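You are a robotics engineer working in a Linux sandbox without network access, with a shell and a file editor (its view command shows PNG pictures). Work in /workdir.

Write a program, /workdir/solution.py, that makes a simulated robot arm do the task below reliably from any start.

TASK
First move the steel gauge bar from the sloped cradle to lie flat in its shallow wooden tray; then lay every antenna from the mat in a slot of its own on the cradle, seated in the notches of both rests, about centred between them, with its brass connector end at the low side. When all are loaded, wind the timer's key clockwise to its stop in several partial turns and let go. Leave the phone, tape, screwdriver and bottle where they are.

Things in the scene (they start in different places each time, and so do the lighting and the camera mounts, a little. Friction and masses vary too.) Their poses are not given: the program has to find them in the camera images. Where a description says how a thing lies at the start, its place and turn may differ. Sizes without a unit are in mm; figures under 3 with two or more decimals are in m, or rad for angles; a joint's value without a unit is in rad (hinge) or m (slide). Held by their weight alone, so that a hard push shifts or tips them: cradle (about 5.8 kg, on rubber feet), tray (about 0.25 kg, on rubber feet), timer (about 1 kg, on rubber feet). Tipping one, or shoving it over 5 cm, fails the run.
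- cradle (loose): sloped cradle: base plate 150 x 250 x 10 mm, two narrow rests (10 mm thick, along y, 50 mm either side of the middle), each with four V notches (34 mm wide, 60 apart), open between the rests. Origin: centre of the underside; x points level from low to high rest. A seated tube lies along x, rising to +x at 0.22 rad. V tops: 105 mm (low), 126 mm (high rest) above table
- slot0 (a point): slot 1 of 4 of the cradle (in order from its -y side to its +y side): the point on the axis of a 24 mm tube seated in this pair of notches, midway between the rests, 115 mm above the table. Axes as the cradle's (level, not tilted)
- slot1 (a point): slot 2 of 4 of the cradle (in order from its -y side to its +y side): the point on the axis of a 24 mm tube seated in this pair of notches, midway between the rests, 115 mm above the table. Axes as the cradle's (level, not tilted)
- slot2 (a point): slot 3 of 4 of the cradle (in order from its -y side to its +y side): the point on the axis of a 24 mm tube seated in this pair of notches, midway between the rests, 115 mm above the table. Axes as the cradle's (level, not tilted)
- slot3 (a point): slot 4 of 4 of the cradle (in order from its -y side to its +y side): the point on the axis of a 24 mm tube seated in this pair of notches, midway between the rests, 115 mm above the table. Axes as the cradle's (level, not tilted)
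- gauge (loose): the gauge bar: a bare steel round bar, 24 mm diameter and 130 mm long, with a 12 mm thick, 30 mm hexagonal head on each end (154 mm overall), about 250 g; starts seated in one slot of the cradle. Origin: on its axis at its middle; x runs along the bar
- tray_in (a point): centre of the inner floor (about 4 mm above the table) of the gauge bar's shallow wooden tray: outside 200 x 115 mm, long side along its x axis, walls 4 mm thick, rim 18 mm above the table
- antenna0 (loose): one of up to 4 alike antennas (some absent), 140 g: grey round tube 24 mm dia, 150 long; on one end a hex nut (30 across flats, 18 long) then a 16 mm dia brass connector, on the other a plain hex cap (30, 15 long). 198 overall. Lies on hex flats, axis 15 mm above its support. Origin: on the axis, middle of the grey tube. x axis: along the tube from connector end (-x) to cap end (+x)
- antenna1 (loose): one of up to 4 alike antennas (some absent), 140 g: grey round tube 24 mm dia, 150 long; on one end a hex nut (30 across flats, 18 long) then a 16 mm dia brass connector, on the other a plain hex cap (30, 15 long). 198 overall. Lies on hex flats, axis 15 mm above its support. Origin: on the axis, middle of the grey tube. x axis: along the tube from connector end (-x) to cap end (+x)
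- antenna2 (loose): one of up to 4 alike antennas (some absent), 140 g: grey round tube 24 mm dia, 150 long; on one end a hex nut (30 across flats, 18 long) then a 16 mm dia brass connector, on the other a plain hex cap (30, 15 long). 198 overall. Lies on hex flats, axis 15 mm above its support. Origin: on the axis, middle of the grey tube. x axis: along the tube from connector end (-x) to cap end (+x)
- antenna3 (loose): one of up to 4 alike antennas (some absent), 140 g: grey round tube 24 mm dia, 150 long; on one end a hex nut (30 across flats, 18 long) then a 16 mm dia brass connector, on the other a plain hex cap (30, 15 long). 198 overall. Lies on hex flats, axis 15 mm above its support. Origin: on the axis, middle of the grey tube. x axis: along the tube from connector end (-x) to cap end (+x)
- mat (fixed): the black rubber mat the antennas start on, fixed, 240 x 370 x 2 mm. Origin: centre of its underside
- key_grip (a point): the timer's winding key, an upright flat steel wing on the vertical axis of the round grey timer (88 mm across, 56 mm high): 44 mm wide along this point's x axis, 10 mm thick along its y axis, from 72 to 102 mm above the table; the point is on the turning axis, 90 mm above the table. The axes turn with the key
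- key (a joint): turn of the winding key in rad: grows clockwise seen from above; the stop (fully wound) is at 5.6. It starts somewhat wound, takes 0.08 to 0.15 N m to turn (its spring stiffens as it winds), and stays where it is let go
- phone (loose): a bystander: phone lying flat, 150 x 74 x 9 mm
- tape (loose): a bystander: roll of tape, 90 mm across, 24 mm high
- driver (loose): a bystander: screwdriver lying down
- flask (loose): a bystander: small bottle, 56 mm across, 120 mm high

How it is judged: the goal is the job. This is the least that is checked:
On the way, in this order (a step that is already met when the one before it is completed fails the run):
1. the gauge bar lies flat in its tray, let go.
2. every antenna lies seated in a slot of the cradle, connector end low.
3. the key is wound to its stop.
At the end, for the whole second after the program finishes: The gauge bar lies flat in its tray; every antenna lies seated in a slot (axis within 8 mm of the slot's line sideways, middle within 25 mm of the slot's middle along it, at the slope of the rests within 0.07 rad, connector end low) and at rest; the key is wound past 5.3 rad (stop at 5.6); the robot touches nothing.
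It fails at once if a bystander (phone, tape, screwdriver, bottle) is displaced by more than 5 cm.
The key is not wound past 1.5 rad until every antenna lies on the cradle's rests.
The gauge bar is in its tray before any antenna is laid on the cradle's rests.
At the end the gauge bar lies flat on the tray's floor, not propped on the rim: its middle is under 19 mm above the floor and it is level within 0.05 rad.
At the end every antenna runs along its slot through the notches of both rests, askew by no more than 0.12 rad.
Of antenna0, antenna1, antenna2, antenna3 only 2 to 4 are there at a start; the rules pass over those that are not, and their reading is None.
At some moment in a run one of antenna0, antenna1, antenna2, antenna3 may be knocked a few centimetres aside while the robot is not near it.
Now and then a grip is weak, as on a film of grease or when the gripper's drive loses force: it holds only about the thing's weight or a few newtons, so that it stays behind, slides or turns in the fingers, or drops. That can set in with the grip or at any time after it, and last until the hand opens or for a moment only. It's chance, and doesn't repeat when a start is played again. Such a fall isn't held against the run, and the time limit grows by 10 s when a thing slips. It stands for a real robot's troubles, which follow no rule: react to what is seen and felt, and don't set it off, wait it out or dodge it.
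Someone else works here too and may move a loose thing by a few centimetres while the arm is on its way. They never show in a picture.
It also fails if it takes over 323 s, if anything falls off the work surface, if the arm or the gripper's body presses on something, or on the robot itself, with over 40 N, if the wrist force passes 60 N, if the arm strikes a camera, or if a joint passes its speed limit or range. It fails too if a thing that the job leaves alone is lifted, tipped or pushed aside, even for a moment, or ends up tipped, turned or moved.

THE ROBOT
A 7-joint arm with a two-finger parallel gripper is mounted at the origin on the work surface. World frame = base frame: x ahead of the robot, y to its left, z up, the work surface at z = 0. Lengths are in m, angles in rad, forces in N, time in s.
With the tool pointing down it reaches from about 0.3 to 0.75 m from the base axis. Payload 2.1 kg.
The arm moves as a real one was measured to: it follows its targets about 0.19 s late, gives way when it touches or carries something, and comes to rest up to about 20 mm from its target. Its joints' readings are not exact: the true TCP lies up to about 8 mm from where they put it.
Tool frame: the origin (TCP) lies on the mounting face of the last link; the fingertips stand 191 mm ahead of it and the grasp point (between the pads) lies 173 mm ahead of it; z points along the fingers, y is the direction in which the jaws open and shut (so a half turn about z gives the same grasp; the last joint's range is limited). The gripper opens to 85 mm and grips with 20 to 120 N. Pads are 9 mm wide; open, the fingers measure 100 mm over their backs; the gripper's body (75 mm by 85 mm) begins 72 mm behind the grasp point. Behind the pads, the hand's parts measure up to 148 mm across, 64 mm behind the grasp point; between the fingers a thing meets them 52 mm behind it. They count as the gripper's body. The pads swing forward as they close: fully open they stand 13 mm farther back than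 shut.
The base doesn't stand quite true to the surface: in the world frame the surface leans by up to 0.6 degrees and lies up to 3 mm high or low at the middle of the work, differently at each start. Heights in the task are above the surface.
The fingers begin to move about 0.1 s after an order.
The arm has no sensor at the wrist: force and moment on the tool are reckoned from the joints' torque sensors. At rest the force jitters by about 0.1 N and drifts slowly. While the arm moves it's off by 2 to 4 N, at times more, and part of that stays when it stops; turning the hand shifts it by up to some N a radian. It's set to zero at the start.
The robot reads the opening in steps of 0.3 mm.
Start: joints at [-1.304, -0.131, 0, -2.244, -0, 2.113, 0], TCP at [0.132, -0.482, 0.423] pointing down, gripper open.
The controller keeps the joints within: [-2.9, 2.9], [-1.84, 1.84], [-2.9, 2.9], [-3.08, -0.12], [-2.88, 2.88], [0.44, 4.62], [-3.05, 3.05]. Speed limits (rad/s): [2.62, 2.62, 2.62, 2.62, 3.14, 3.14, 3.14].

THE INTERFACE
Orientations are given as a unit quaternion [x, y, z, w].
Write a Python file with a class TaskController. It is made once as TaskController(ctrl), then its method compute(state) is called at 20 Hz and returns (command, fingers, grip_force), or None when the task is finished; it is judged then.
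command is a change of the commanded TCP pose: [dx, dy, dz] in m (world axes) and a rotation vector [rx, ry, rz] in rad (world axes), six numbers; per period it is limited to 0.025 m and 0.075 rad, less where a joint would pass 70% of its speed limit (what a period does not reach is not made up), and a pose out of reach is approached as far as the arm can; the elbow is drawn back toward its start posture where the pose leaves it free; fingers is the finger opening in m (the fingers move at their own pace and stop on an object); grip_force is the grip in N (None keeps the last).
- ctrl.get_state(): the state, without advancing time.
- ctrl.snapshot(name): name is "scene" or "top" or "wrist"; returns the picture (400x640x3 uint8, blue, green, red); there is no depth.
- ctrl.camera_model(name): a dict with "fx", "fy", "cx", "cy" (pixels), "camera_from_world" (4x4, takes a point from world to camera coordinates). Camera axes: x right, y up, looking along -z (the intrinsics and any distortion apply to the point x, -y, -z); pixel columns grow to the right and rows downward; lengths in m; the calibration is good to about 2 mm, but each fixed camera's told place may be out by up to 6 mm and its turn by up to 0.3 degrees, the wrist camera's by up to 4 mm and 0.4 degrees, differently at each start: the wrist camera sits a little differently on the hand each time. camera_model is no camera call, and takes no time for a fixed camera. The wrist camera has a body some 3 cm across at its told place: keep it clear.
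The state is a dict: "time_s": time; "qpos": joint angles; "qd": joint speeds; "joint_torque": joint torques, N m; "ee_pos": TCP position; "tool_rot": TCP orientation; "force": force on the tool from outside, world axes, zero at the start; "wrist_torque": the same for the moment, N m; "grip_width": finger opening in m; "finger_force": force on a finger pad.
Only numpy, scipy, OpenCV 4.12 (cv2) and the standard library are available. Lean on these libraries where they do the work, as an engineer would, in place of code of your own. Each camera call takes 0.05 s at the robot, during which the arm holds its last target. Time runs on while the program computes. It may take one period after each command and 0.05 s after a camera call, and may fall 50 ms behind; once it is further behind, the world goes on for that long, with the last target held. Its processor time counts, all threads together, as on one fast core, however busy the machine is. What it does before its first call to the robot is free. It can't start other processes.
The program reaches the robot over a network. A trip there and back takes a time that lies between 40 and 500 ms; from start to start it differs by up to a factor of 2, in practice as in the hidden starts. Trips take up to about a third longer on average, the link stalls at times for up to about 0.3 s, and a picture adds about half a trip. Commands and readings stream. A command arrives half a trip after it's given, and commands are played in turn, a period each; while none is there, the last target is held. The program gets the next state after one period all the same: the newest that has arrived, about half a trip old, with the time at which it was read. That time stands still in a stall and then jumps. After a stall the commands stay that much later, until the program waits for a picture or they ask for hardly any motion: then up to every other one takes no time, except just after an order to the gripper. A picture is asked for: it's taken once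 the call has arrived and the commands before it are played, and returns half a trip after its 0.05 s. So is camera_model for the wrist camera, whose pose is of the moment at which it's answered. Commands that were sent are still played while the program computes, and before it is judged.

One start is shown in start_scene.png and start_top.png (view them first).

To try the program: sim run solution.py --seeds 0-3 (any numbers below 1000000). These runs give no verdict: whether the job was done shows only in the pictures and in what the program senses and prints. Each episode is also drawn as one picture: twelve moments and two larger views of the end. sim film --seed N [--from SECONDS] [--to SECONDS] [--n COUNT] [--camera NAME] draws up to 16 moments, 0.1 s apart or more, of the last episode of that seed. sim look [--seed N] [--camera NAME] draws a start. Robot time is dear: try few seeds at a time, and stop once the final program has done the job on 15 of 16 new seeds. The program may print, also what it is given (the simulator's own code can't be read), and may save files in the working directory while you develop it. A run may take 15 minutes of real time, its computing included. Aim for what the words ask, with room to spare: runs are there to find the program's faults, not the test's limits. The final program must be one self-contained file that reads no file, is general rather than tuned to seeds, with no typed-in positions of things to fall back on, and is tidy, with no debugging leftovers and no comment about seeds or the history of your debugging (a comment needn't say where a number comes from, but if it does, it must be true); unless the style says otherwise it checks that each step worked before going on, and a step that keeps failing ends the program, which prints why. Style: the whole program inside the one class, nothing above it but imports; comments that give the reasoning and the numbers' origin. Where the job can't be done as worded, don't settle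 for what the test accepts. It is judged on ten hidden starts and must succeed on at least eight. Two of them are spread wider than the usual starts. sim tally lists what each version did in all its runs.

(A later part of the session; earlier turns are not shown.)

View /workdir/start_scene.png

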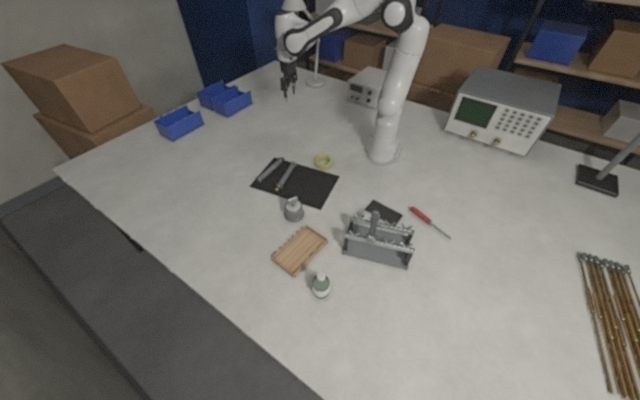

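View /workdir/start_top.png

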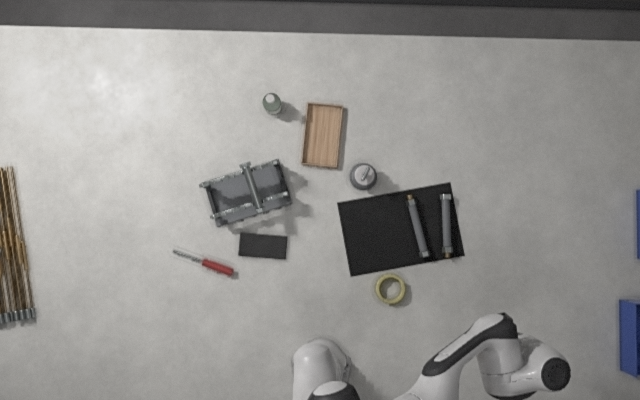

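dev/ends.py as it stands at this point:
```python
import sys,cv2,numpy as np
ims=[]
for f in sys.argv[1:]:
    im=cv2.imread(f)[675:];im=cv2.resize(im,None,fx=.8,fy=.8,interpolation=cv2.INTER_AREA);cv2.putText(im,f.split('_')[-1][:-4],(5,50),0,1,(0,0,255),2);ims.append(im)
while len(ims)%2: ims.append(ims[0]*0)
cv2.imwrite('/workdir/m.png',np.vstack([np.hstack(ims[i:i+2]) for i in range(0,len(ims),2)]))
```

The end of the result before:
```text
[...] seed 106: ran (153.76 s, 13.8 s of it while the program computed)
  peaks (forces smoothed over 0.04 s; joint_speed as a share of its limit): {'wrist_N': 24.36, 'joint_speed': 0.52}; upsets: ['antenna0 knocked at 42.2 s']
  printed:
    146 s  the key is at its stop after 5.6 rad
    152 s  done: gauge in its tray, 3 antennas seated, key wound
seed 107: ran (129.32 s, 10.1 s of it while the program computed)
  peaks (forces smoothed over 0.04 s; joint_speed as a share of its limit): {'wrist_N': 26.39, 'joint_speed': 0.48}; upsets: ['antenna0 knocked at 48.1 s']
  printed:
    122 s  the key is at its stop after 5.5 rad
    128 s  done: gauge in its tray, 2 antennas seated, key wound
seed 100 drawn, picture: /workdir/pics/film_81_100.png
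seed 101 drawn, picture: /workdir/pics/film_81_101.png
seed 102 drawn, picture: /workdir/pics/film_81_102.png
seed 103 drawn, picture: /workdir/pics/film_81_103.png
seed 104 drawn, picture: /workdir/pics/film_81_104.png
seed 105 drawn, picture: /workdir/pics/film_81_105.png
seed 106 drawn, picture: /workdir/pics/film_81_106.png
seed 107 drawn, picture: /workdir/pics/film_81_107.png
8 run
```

```bash
cd /workdir; python3 dev/ends.py pics/film_81_10[0-7].png; cp m.png k.png; sim run solution.py --seeds 108-115 | tee data/f2.txt; python3 dev/ends.py $(grep -o '/workdir/pics/film[^ ]*png' data/f2.txt)
```

View /workdir/k.png

View /workdir/m.png

```text
seed 108: ran (144.93 s, 13.4 s of it while the program computed)
  peaks (forces smoothed over 0.04 s; joint_speed as a share of its limit): {'wrist_N': 27.35, 'joint_speed': 0.5}; upsets: ['tray was moved 27 mm at 3.5 s', 'antenna2 knocked at 52.7 s']
  printed:
    138 s  the key is at its stop after 5.8 rad
    144 s  done: gauge in its tray, 3 antennas seated, key wound
seed 109: ran (149.23 s, 13.91 s of it while the program computed)
  peaks (forces smoothed over 0.04 s; joint_speed as a share of its limit): {'wrist_N': 25.54, 'joint_speed': 0.46}
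  printed:
    142 s  the key is at its stop after 5.6 rad
    148 s  done: gauge in its tray, 3 antennas seated, key wound
seed 110: ran (202.82 s, 26.09 s of it while the program computed)
  peaks (forces smoothed over 0.04 s; joint_speed as a share of its limit): {'wrist_N': 15.77, 'joint_speed': 0.39}; upsets: ['antenna2 knocked at 45.8 s']
  printed:
     88 s  something keeps the fingers from getting round the bar
     97 s  something keeps the fingers from getting round the bar
    106 s  something keeps the fingers from getting round the bar
    116 s  something keeps the fingers from getting round the bar
    125 s  something keeps the fingers from getting round the bar
    135 s  something keeps the fingers from getting round the bar
    145 s  something keeps the fingers from getting round the bar
    154 s  something keeps the fingers from getting round the bar
    163 s  something keeps the fingers from getting round the bar
    173 s  something keeps the fingers from getting round the bar
    182 s  something keeps the fingers from getting round the bar
    192 s  something keeps the fingers from getting round the bar
    201 s  something keeps the fingers from getting round the bar
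    201 s  stopped: an antenna could not be seated in the cradle
seed 111: ran (141.9 s, 11.25 s of it while the program computed)
  peaks (forces smoothed over 0.04 s; joint_speed as a share of its limit): {'wrist_N': 27.63, 'joint_speed': 0.44}; upsets: ['antenna1 knocked at 12.0 s']
  printed:
    134 s  the key is at its stop after 5.9 rad
    140 s  done: gauge in its tray, 2 antennas seated, key wound
seed 112: ran (197.89 s, 15.99 s of it while the program computed)
  peaks (forces smoothed over 0.04 s; joint_speed as a share of its limit): {'wrist_N': 27.1, 'joint_speed': 0.51}; upsets: ['antenna0 knocked at 50.4 s']
  printed:
     13 s  the grip lost its force: putting the bar back
     95 s  the grip lost its force: putting the bar back
     95 s  a bar slipped from the fingers
    190 s  the key is at its stop after 7.8 rad
    196 s  done: gauge in its tray, 3 antennas seated, key wound
seed 113: ran (195.79 s, 20.4 s of it while the program computed)
  peaks (forces smoothed over 0.04 s; joint_speed as a share of its limit): {'wrist_N': 29.47, 'joint_speed': 0.43}
  printed:
     31 s  the grip lost its force: putting the bar back
     32 s  a bar slipped from the fingers
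     62 s  a bar slipped from the fingers
    188 s  the key is at its stop after 5.9 rad
    194 s  done: gauge in its tray, 4 antennas seated, key wound
seed 114: ran (146.34 s, 14.43 s of it while the program computed)
  peaks (forces smoothed over 0.04 s; joint_speed as a share of its limit): {'wrist_N': 32.36, 'joint_speed': 0.54}; upsets: ['antenna1 knocked at 8.4 s']
  printed:
    139 s  the key is at its stop after 5.6 rad
    145 s  done: gauge in its tray, 3 antennas seated, key wound
seed 115: ran (190.17 s, 18.92 s of it while the program computed)
  peaks (forces smoothed over 0.04 s; joint_speed as a share of its limit): {'wrist_N': 27.69, 'joint_speed': 0.43}; upsets: ['antenna0 knocked at 32.6 s']
  printed:
     13 s  the grip lost its force: putting the bar back
    183 s  the key is at its stop after 5.6 rad
    189 s  done: gauge in its tray, 4 antennas seated, key wound
seed 108 drawn, picture: /workdir/pics/film_89_108.png
seed 109 drawn, picture: /workdir/pics/film_89_109.png
seed 110 drawn, picture: /workdir/pics/film_89_110.png
seed 111 drawn, picture: /workdir/pics/film_89_111.png
seed 112 drawn, picture: /workdir/pics/film_89_112.png
seed 113 drawn, picture: /workdir/pics/film_89_113.png
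seed 114 drawn, picture: /workdir/pics/film_89_114.png
seed 115 drawn, picture: /workdir/pics/film_89_115.png
8 run
```

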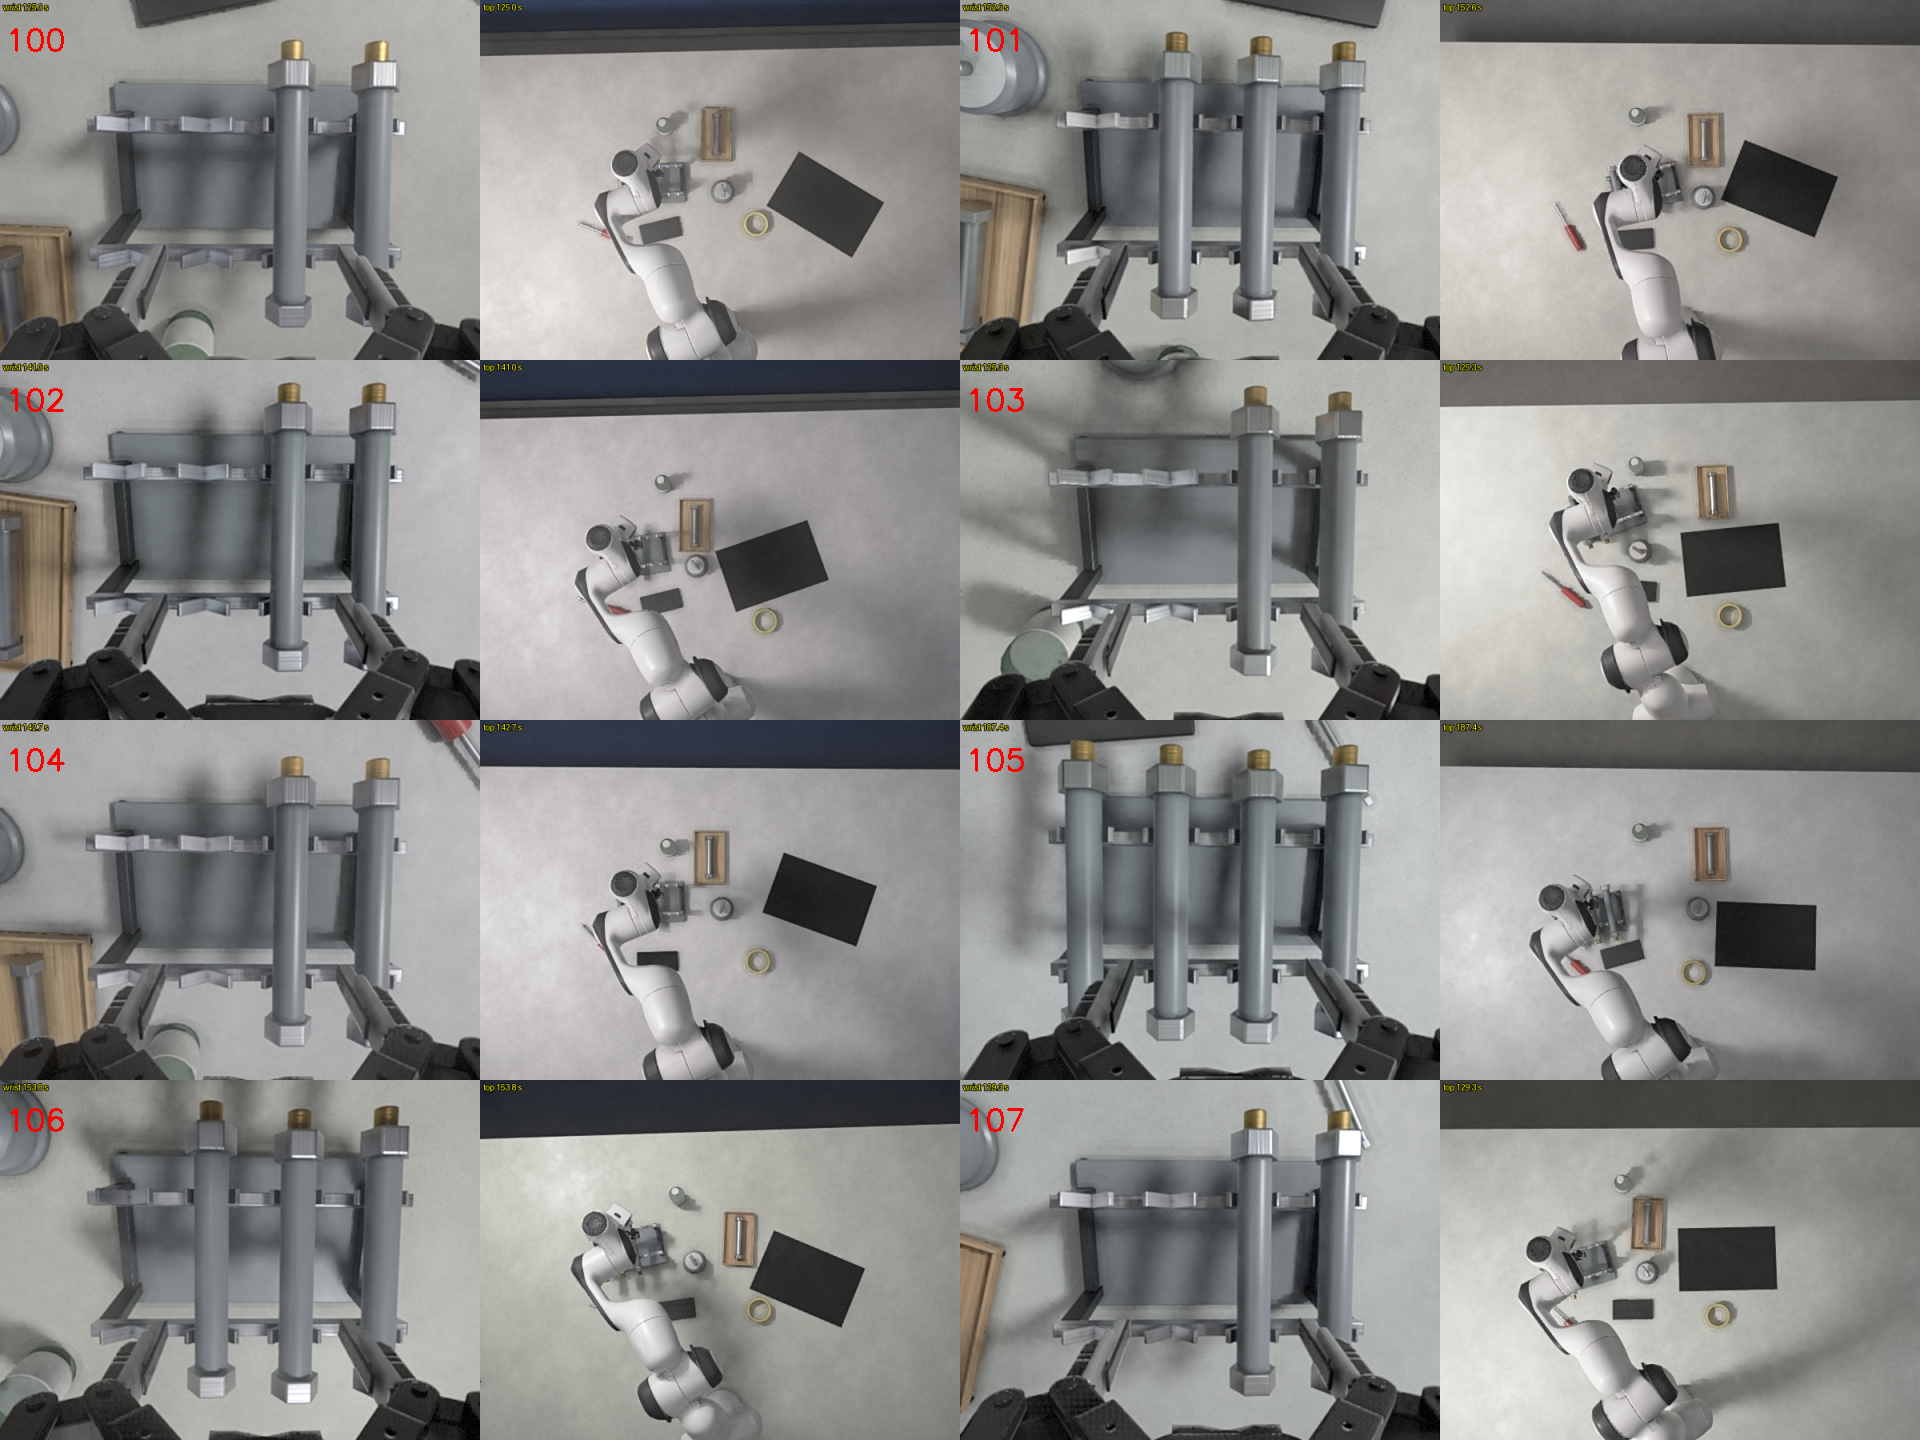

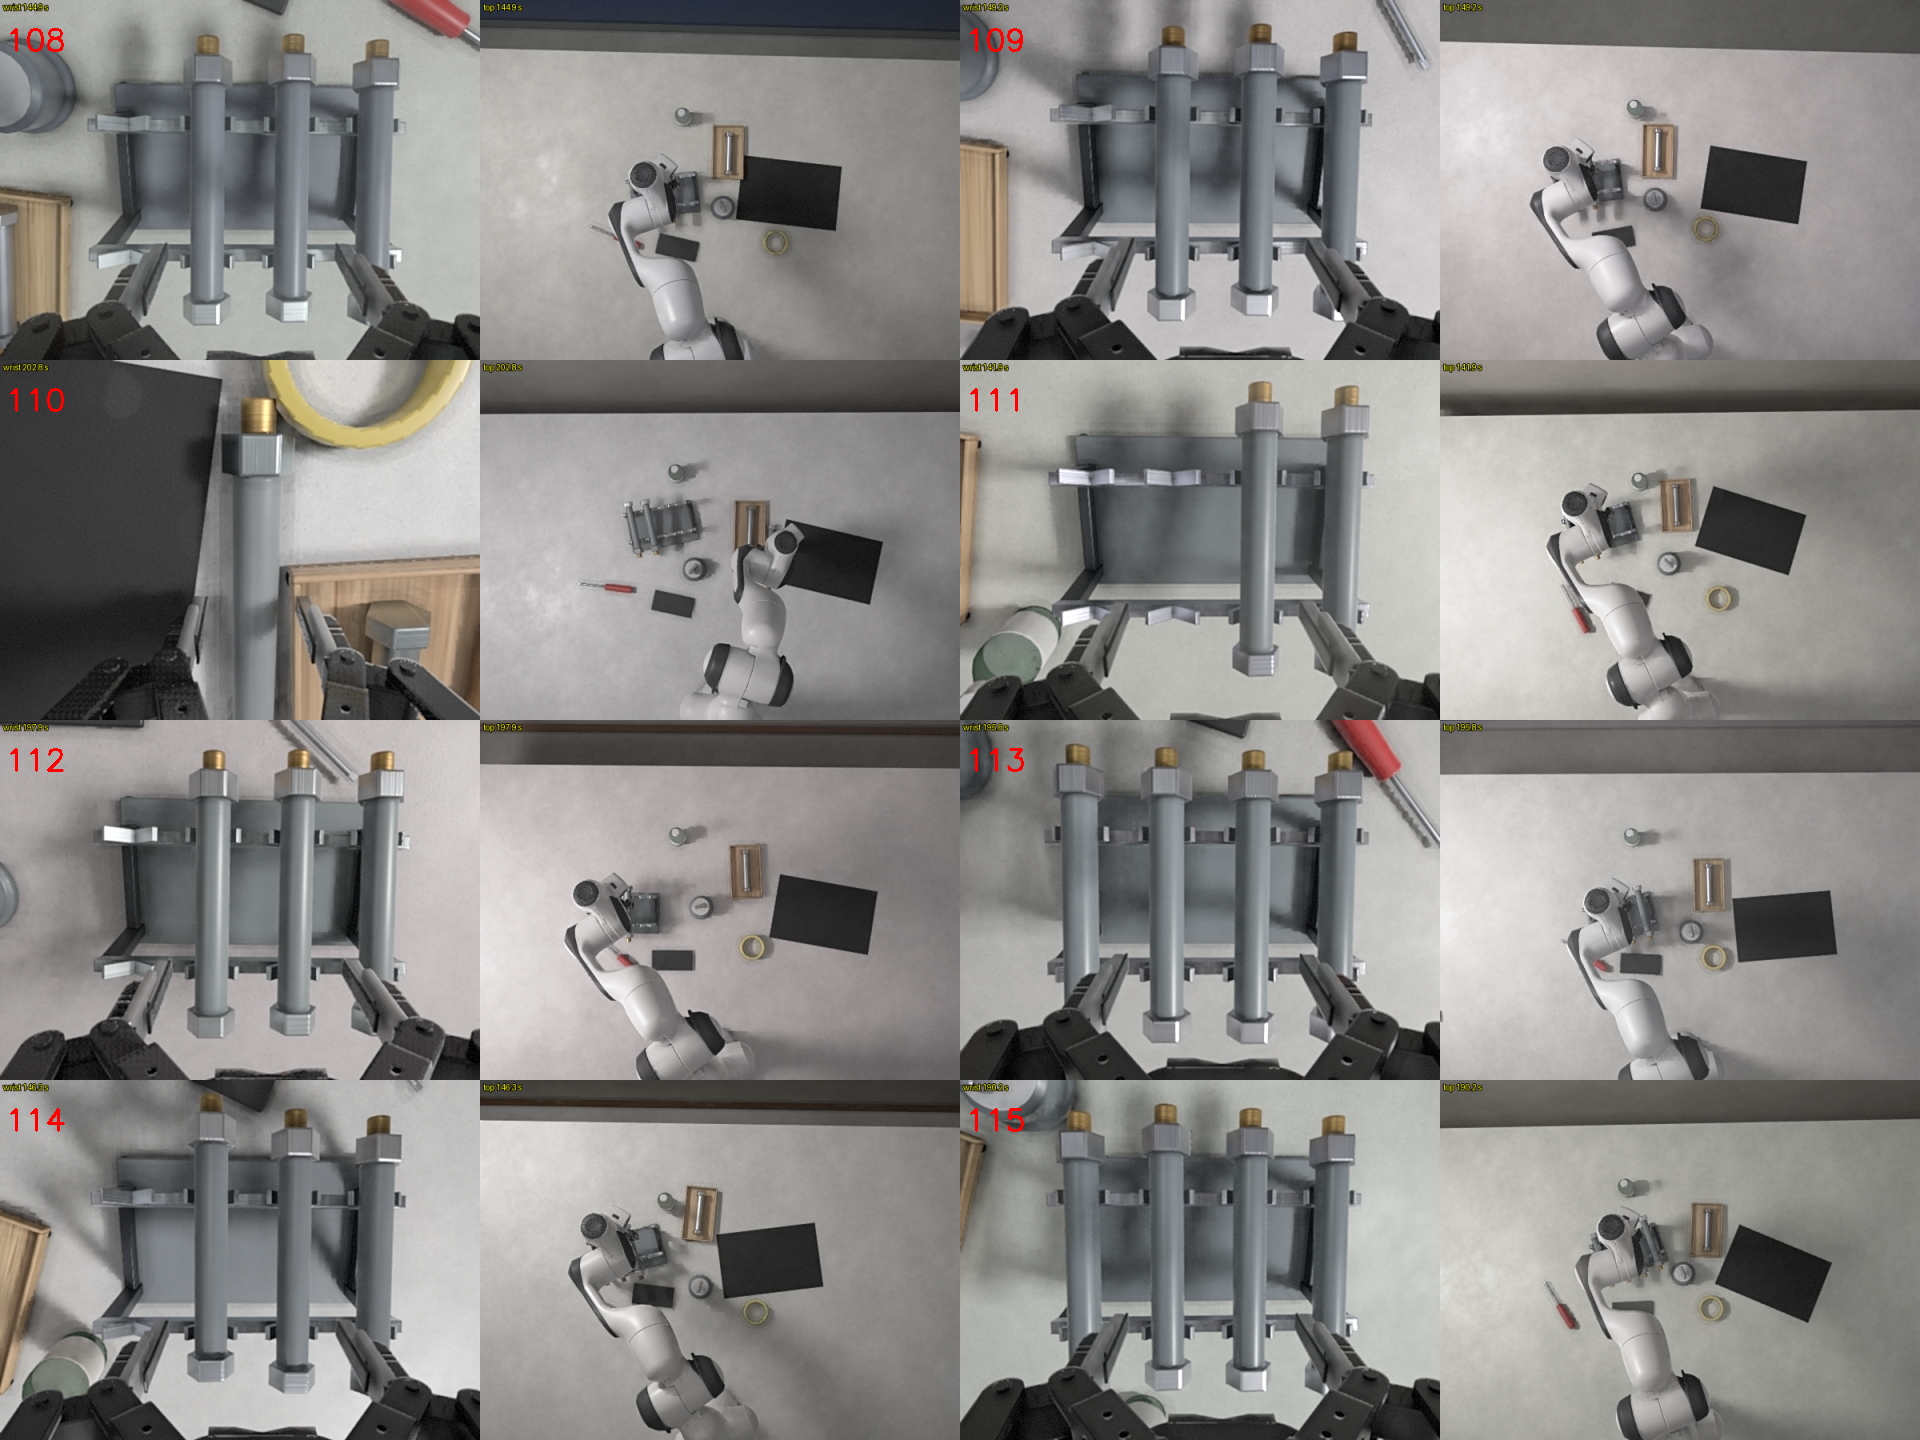

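```bash
cd /workdir; md5sum solution.py; sim tally | tail -25; sim film --seed 110 --from 80 --to 98 --n 12 --camera wrist; cp "$(ls -t pics/part_* | head -1)" m.png; grep -niE "seed|debug|todo" solution.py
```

View /workdir/m.png

```text
b4a67131833167629980da5b2ba2fd43  solution.py
versions 1-3: 14 runs
version 4, dev/run.py: 1 runs, on seeds 0; peak wrist force 7 N, highest fall 11 mm, largest shift of a thing to be left alone 6 mm
version 5, dev/run.py: 1 runs, on seeds 0; peak wrist force 8 N, highest fall 2 mm, largest shift of a thing to be left alone 0 mm
version 6, dev/run.py: 2 runs, on seeds 0-1; peak wrist force 23 N, highest fall 0 mm, largest shift of a thing to be left alone 0 mm
version 7, dev/run.py: 1 runs, on seeds 1; peak wrist force 20 N, highest fall 0 mm, largest shift of a thing to be left alone 0 mm
version 8, dev/run.py: 3 runs, on seeds 1-3; peak wrist force 23 N, highest fall 2 mm, largest shift of a thing to be left alone 0 mm
version 9, dev/run.py: 4 runs, on seeds 4-7; peak wrist force 24 N, highest fall 1 mm, largest shift of a thing to be left alone 15 mm
version 10, dev/run.py: 4 runs, on seeds 8-11; peak wrist force 23 N, highest fall 148 mm, largest shift of a thing to be left alone 0 mm
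version 11, dev/run.py: 4 runs, on seeds 10-13; peak wrist force 12 N, highest fall 134 mm, largest shift of a thing to be left alone 0 mm
version 12, dev/snap2.py: 32 runs, on seeds 20-51; peak wrist force 0 N, highest fall 0 mm, largest shift of a thing to be left alone 0 mm
version 13, dev/run.py: 4 runs, on seeds 29,35,37,39; peak wrist force 60 N, highest fall 1 mm, largest shift of a thing to be left alone 0 mm
version 14, dev/run.py: 3 runs, on seeds 1,6,29; peak wrist force 30 N, highest fall 1 mm, largest shift of a thing to be left alone 15 mm
version 15, solution.py as it stands: 16 runs, on seeds 100-115; peak wrist force 32 N, highest fall 4 mm, largest shift of a thing to be left alone 2 mm
picture: /workdir/pics/part_4_110.png
```

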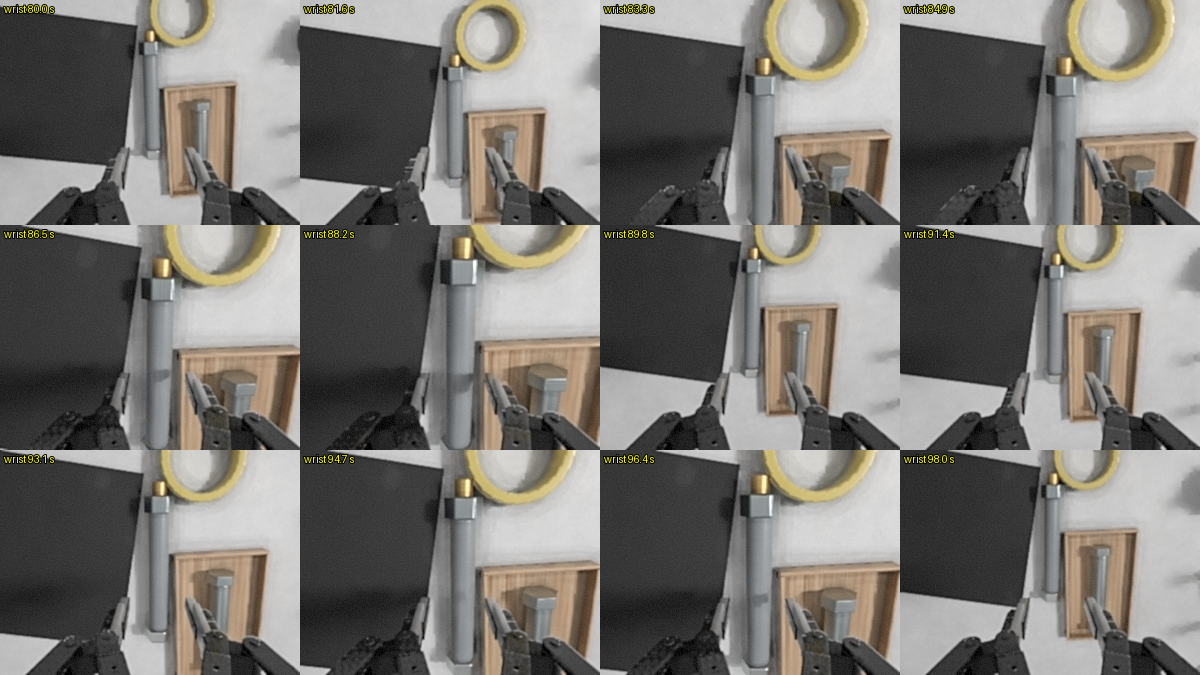

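```bash
cd /workdir; python3 - <<'E'
import subprocess,cv2,numpy as np
rows=[]
for seed,a,b in ((6,18.9,20.4),(6,45,186),(110,45.5,47),(110,70,202)):
    o=subprocess.run(f'sim film --seed {seed} --from {a} --to {b} --n 4 --camera top',shell=True,capture_output=True,text=True).stdout
    im=cv2.imread(o.split()[-1]);print(im.shape);rows.append(cv2.resize(im,(1900,int(im.shape[0]*1900/im.shape[1])),interpolation=cv2.INTER_CUBIC))
cv2.imwrite('m.png',np.vstack(rows))
E
```

View /workdir/m.png

```text
(900, 1200, 3)
(900, 1200, 3)
(900, 1200, 3)
(900, 1200, 3)
```

```text
read_image /workdir/m.png failed: ret.returncode=1, ret.stderr=b'convert: the picture is 1900x5700 pixels; each side may be at most 4096\n'
```

```bash
cd /workdir; python3 - <<'E'
import cv2,numpy as np
im=cv2.imread('m.png');rows=[]
for r in range(4):
    b=im[r*1425:(r+1)*1425];t=[b[y:y+712,x:x+950] for y in (0,712) for x in (0,950)]
    rows.append(np.hstack([np.vstack([q[:40,:480],q[200:560,280:760]]) for q in t]))
cv2.imwrite('k.png',np.vstack(rows))
E
```

View /workdir/k.png

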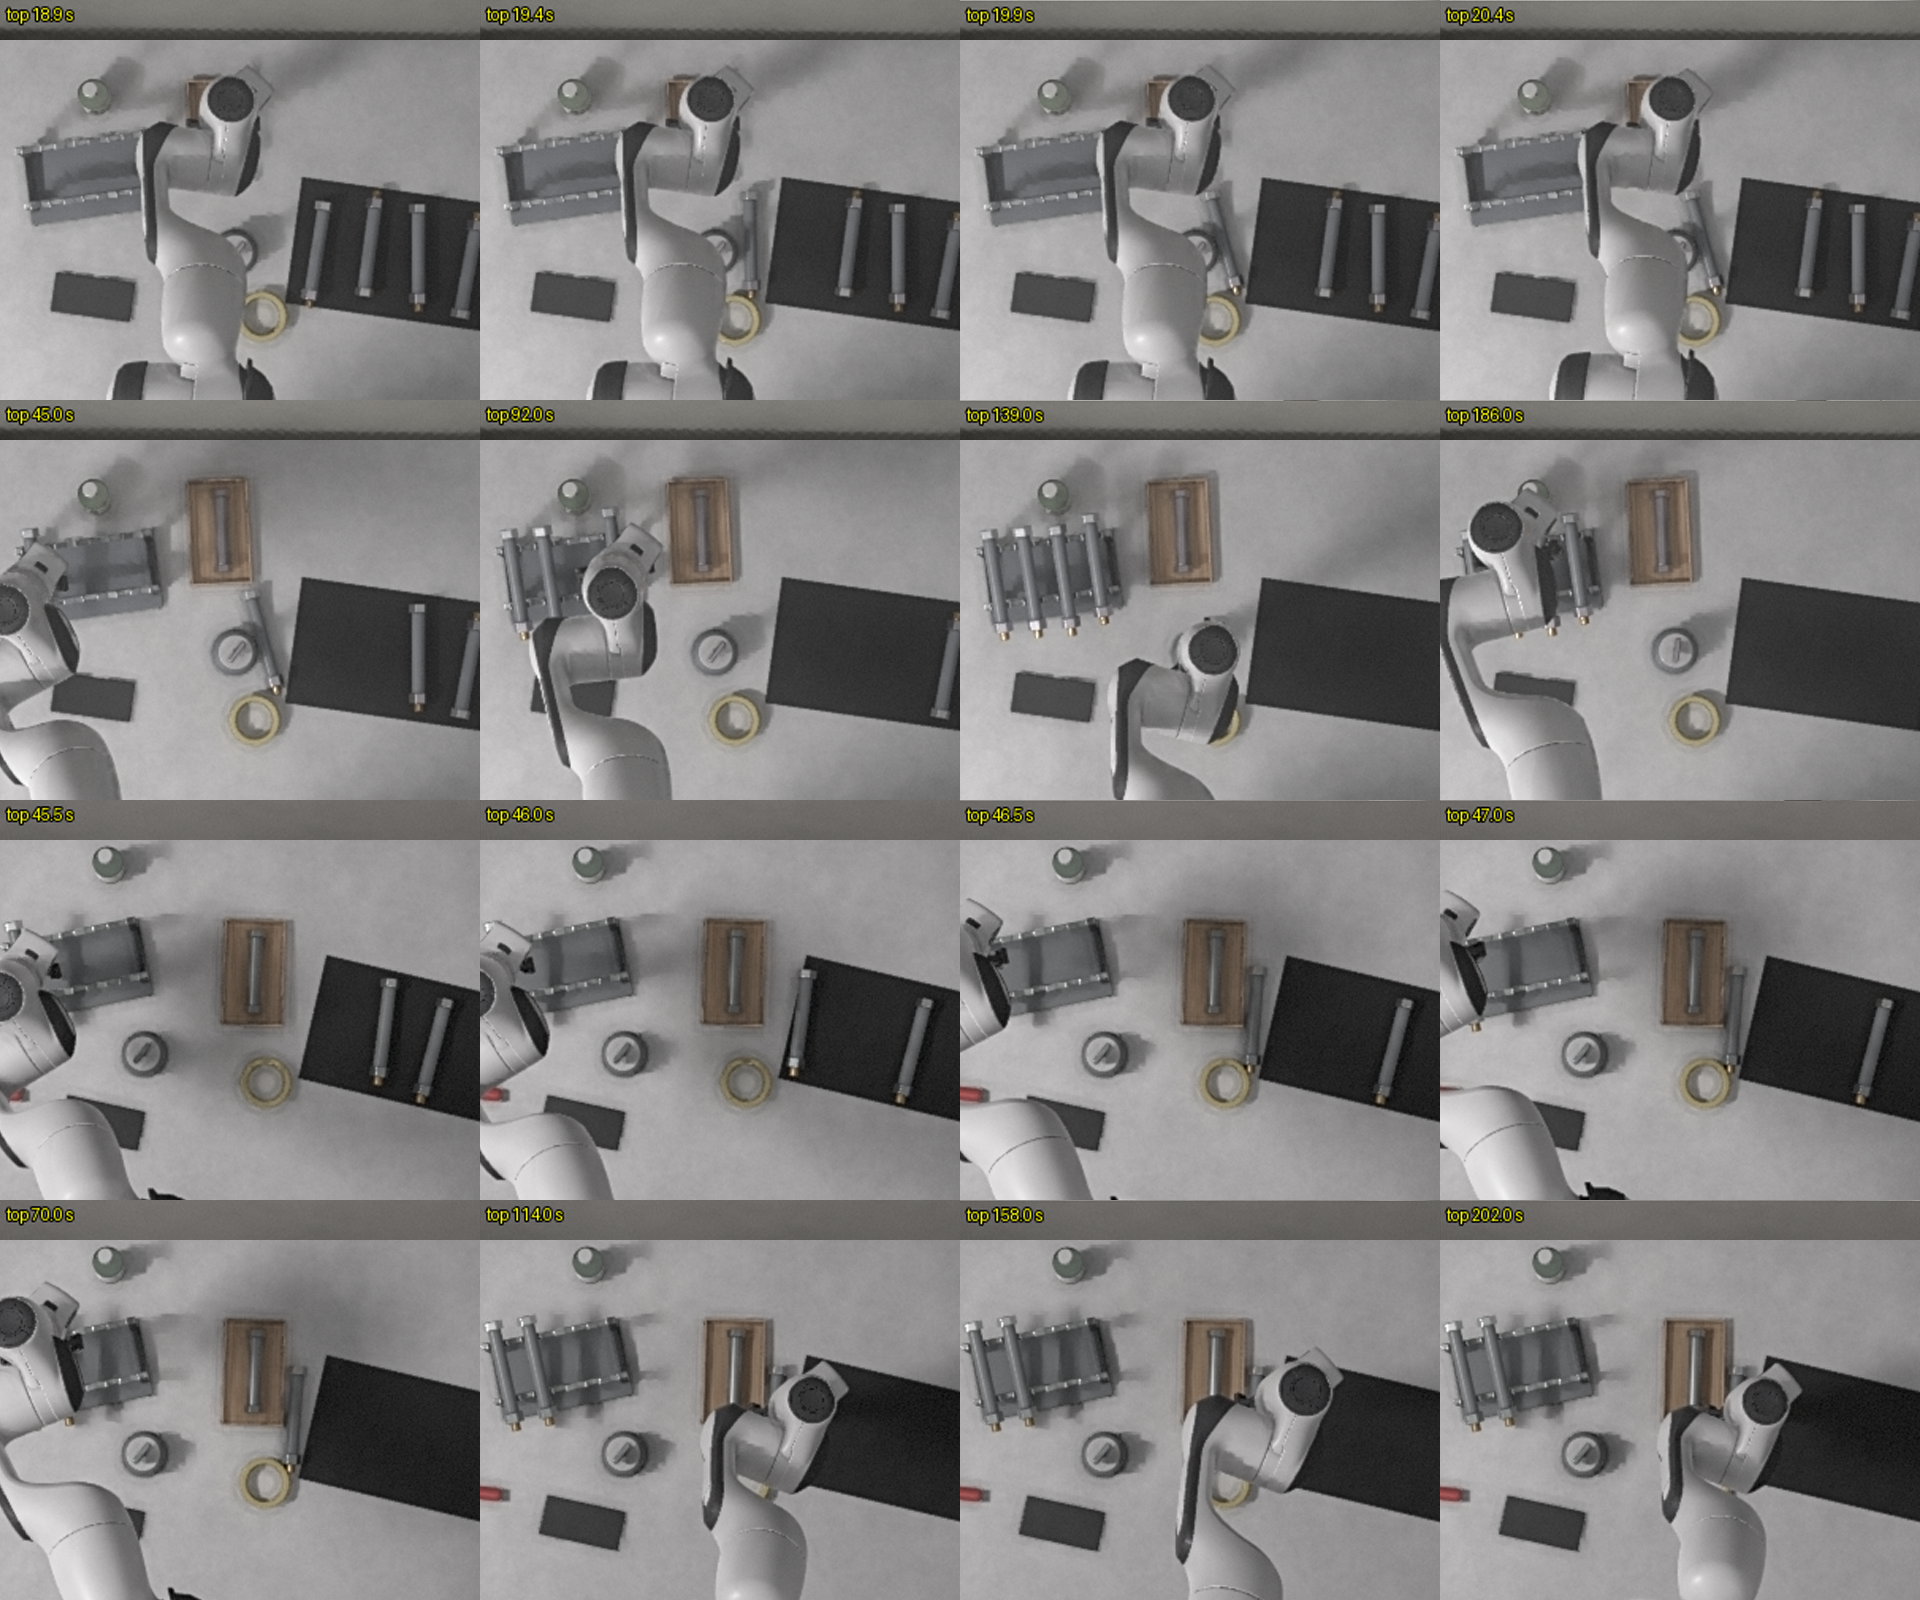

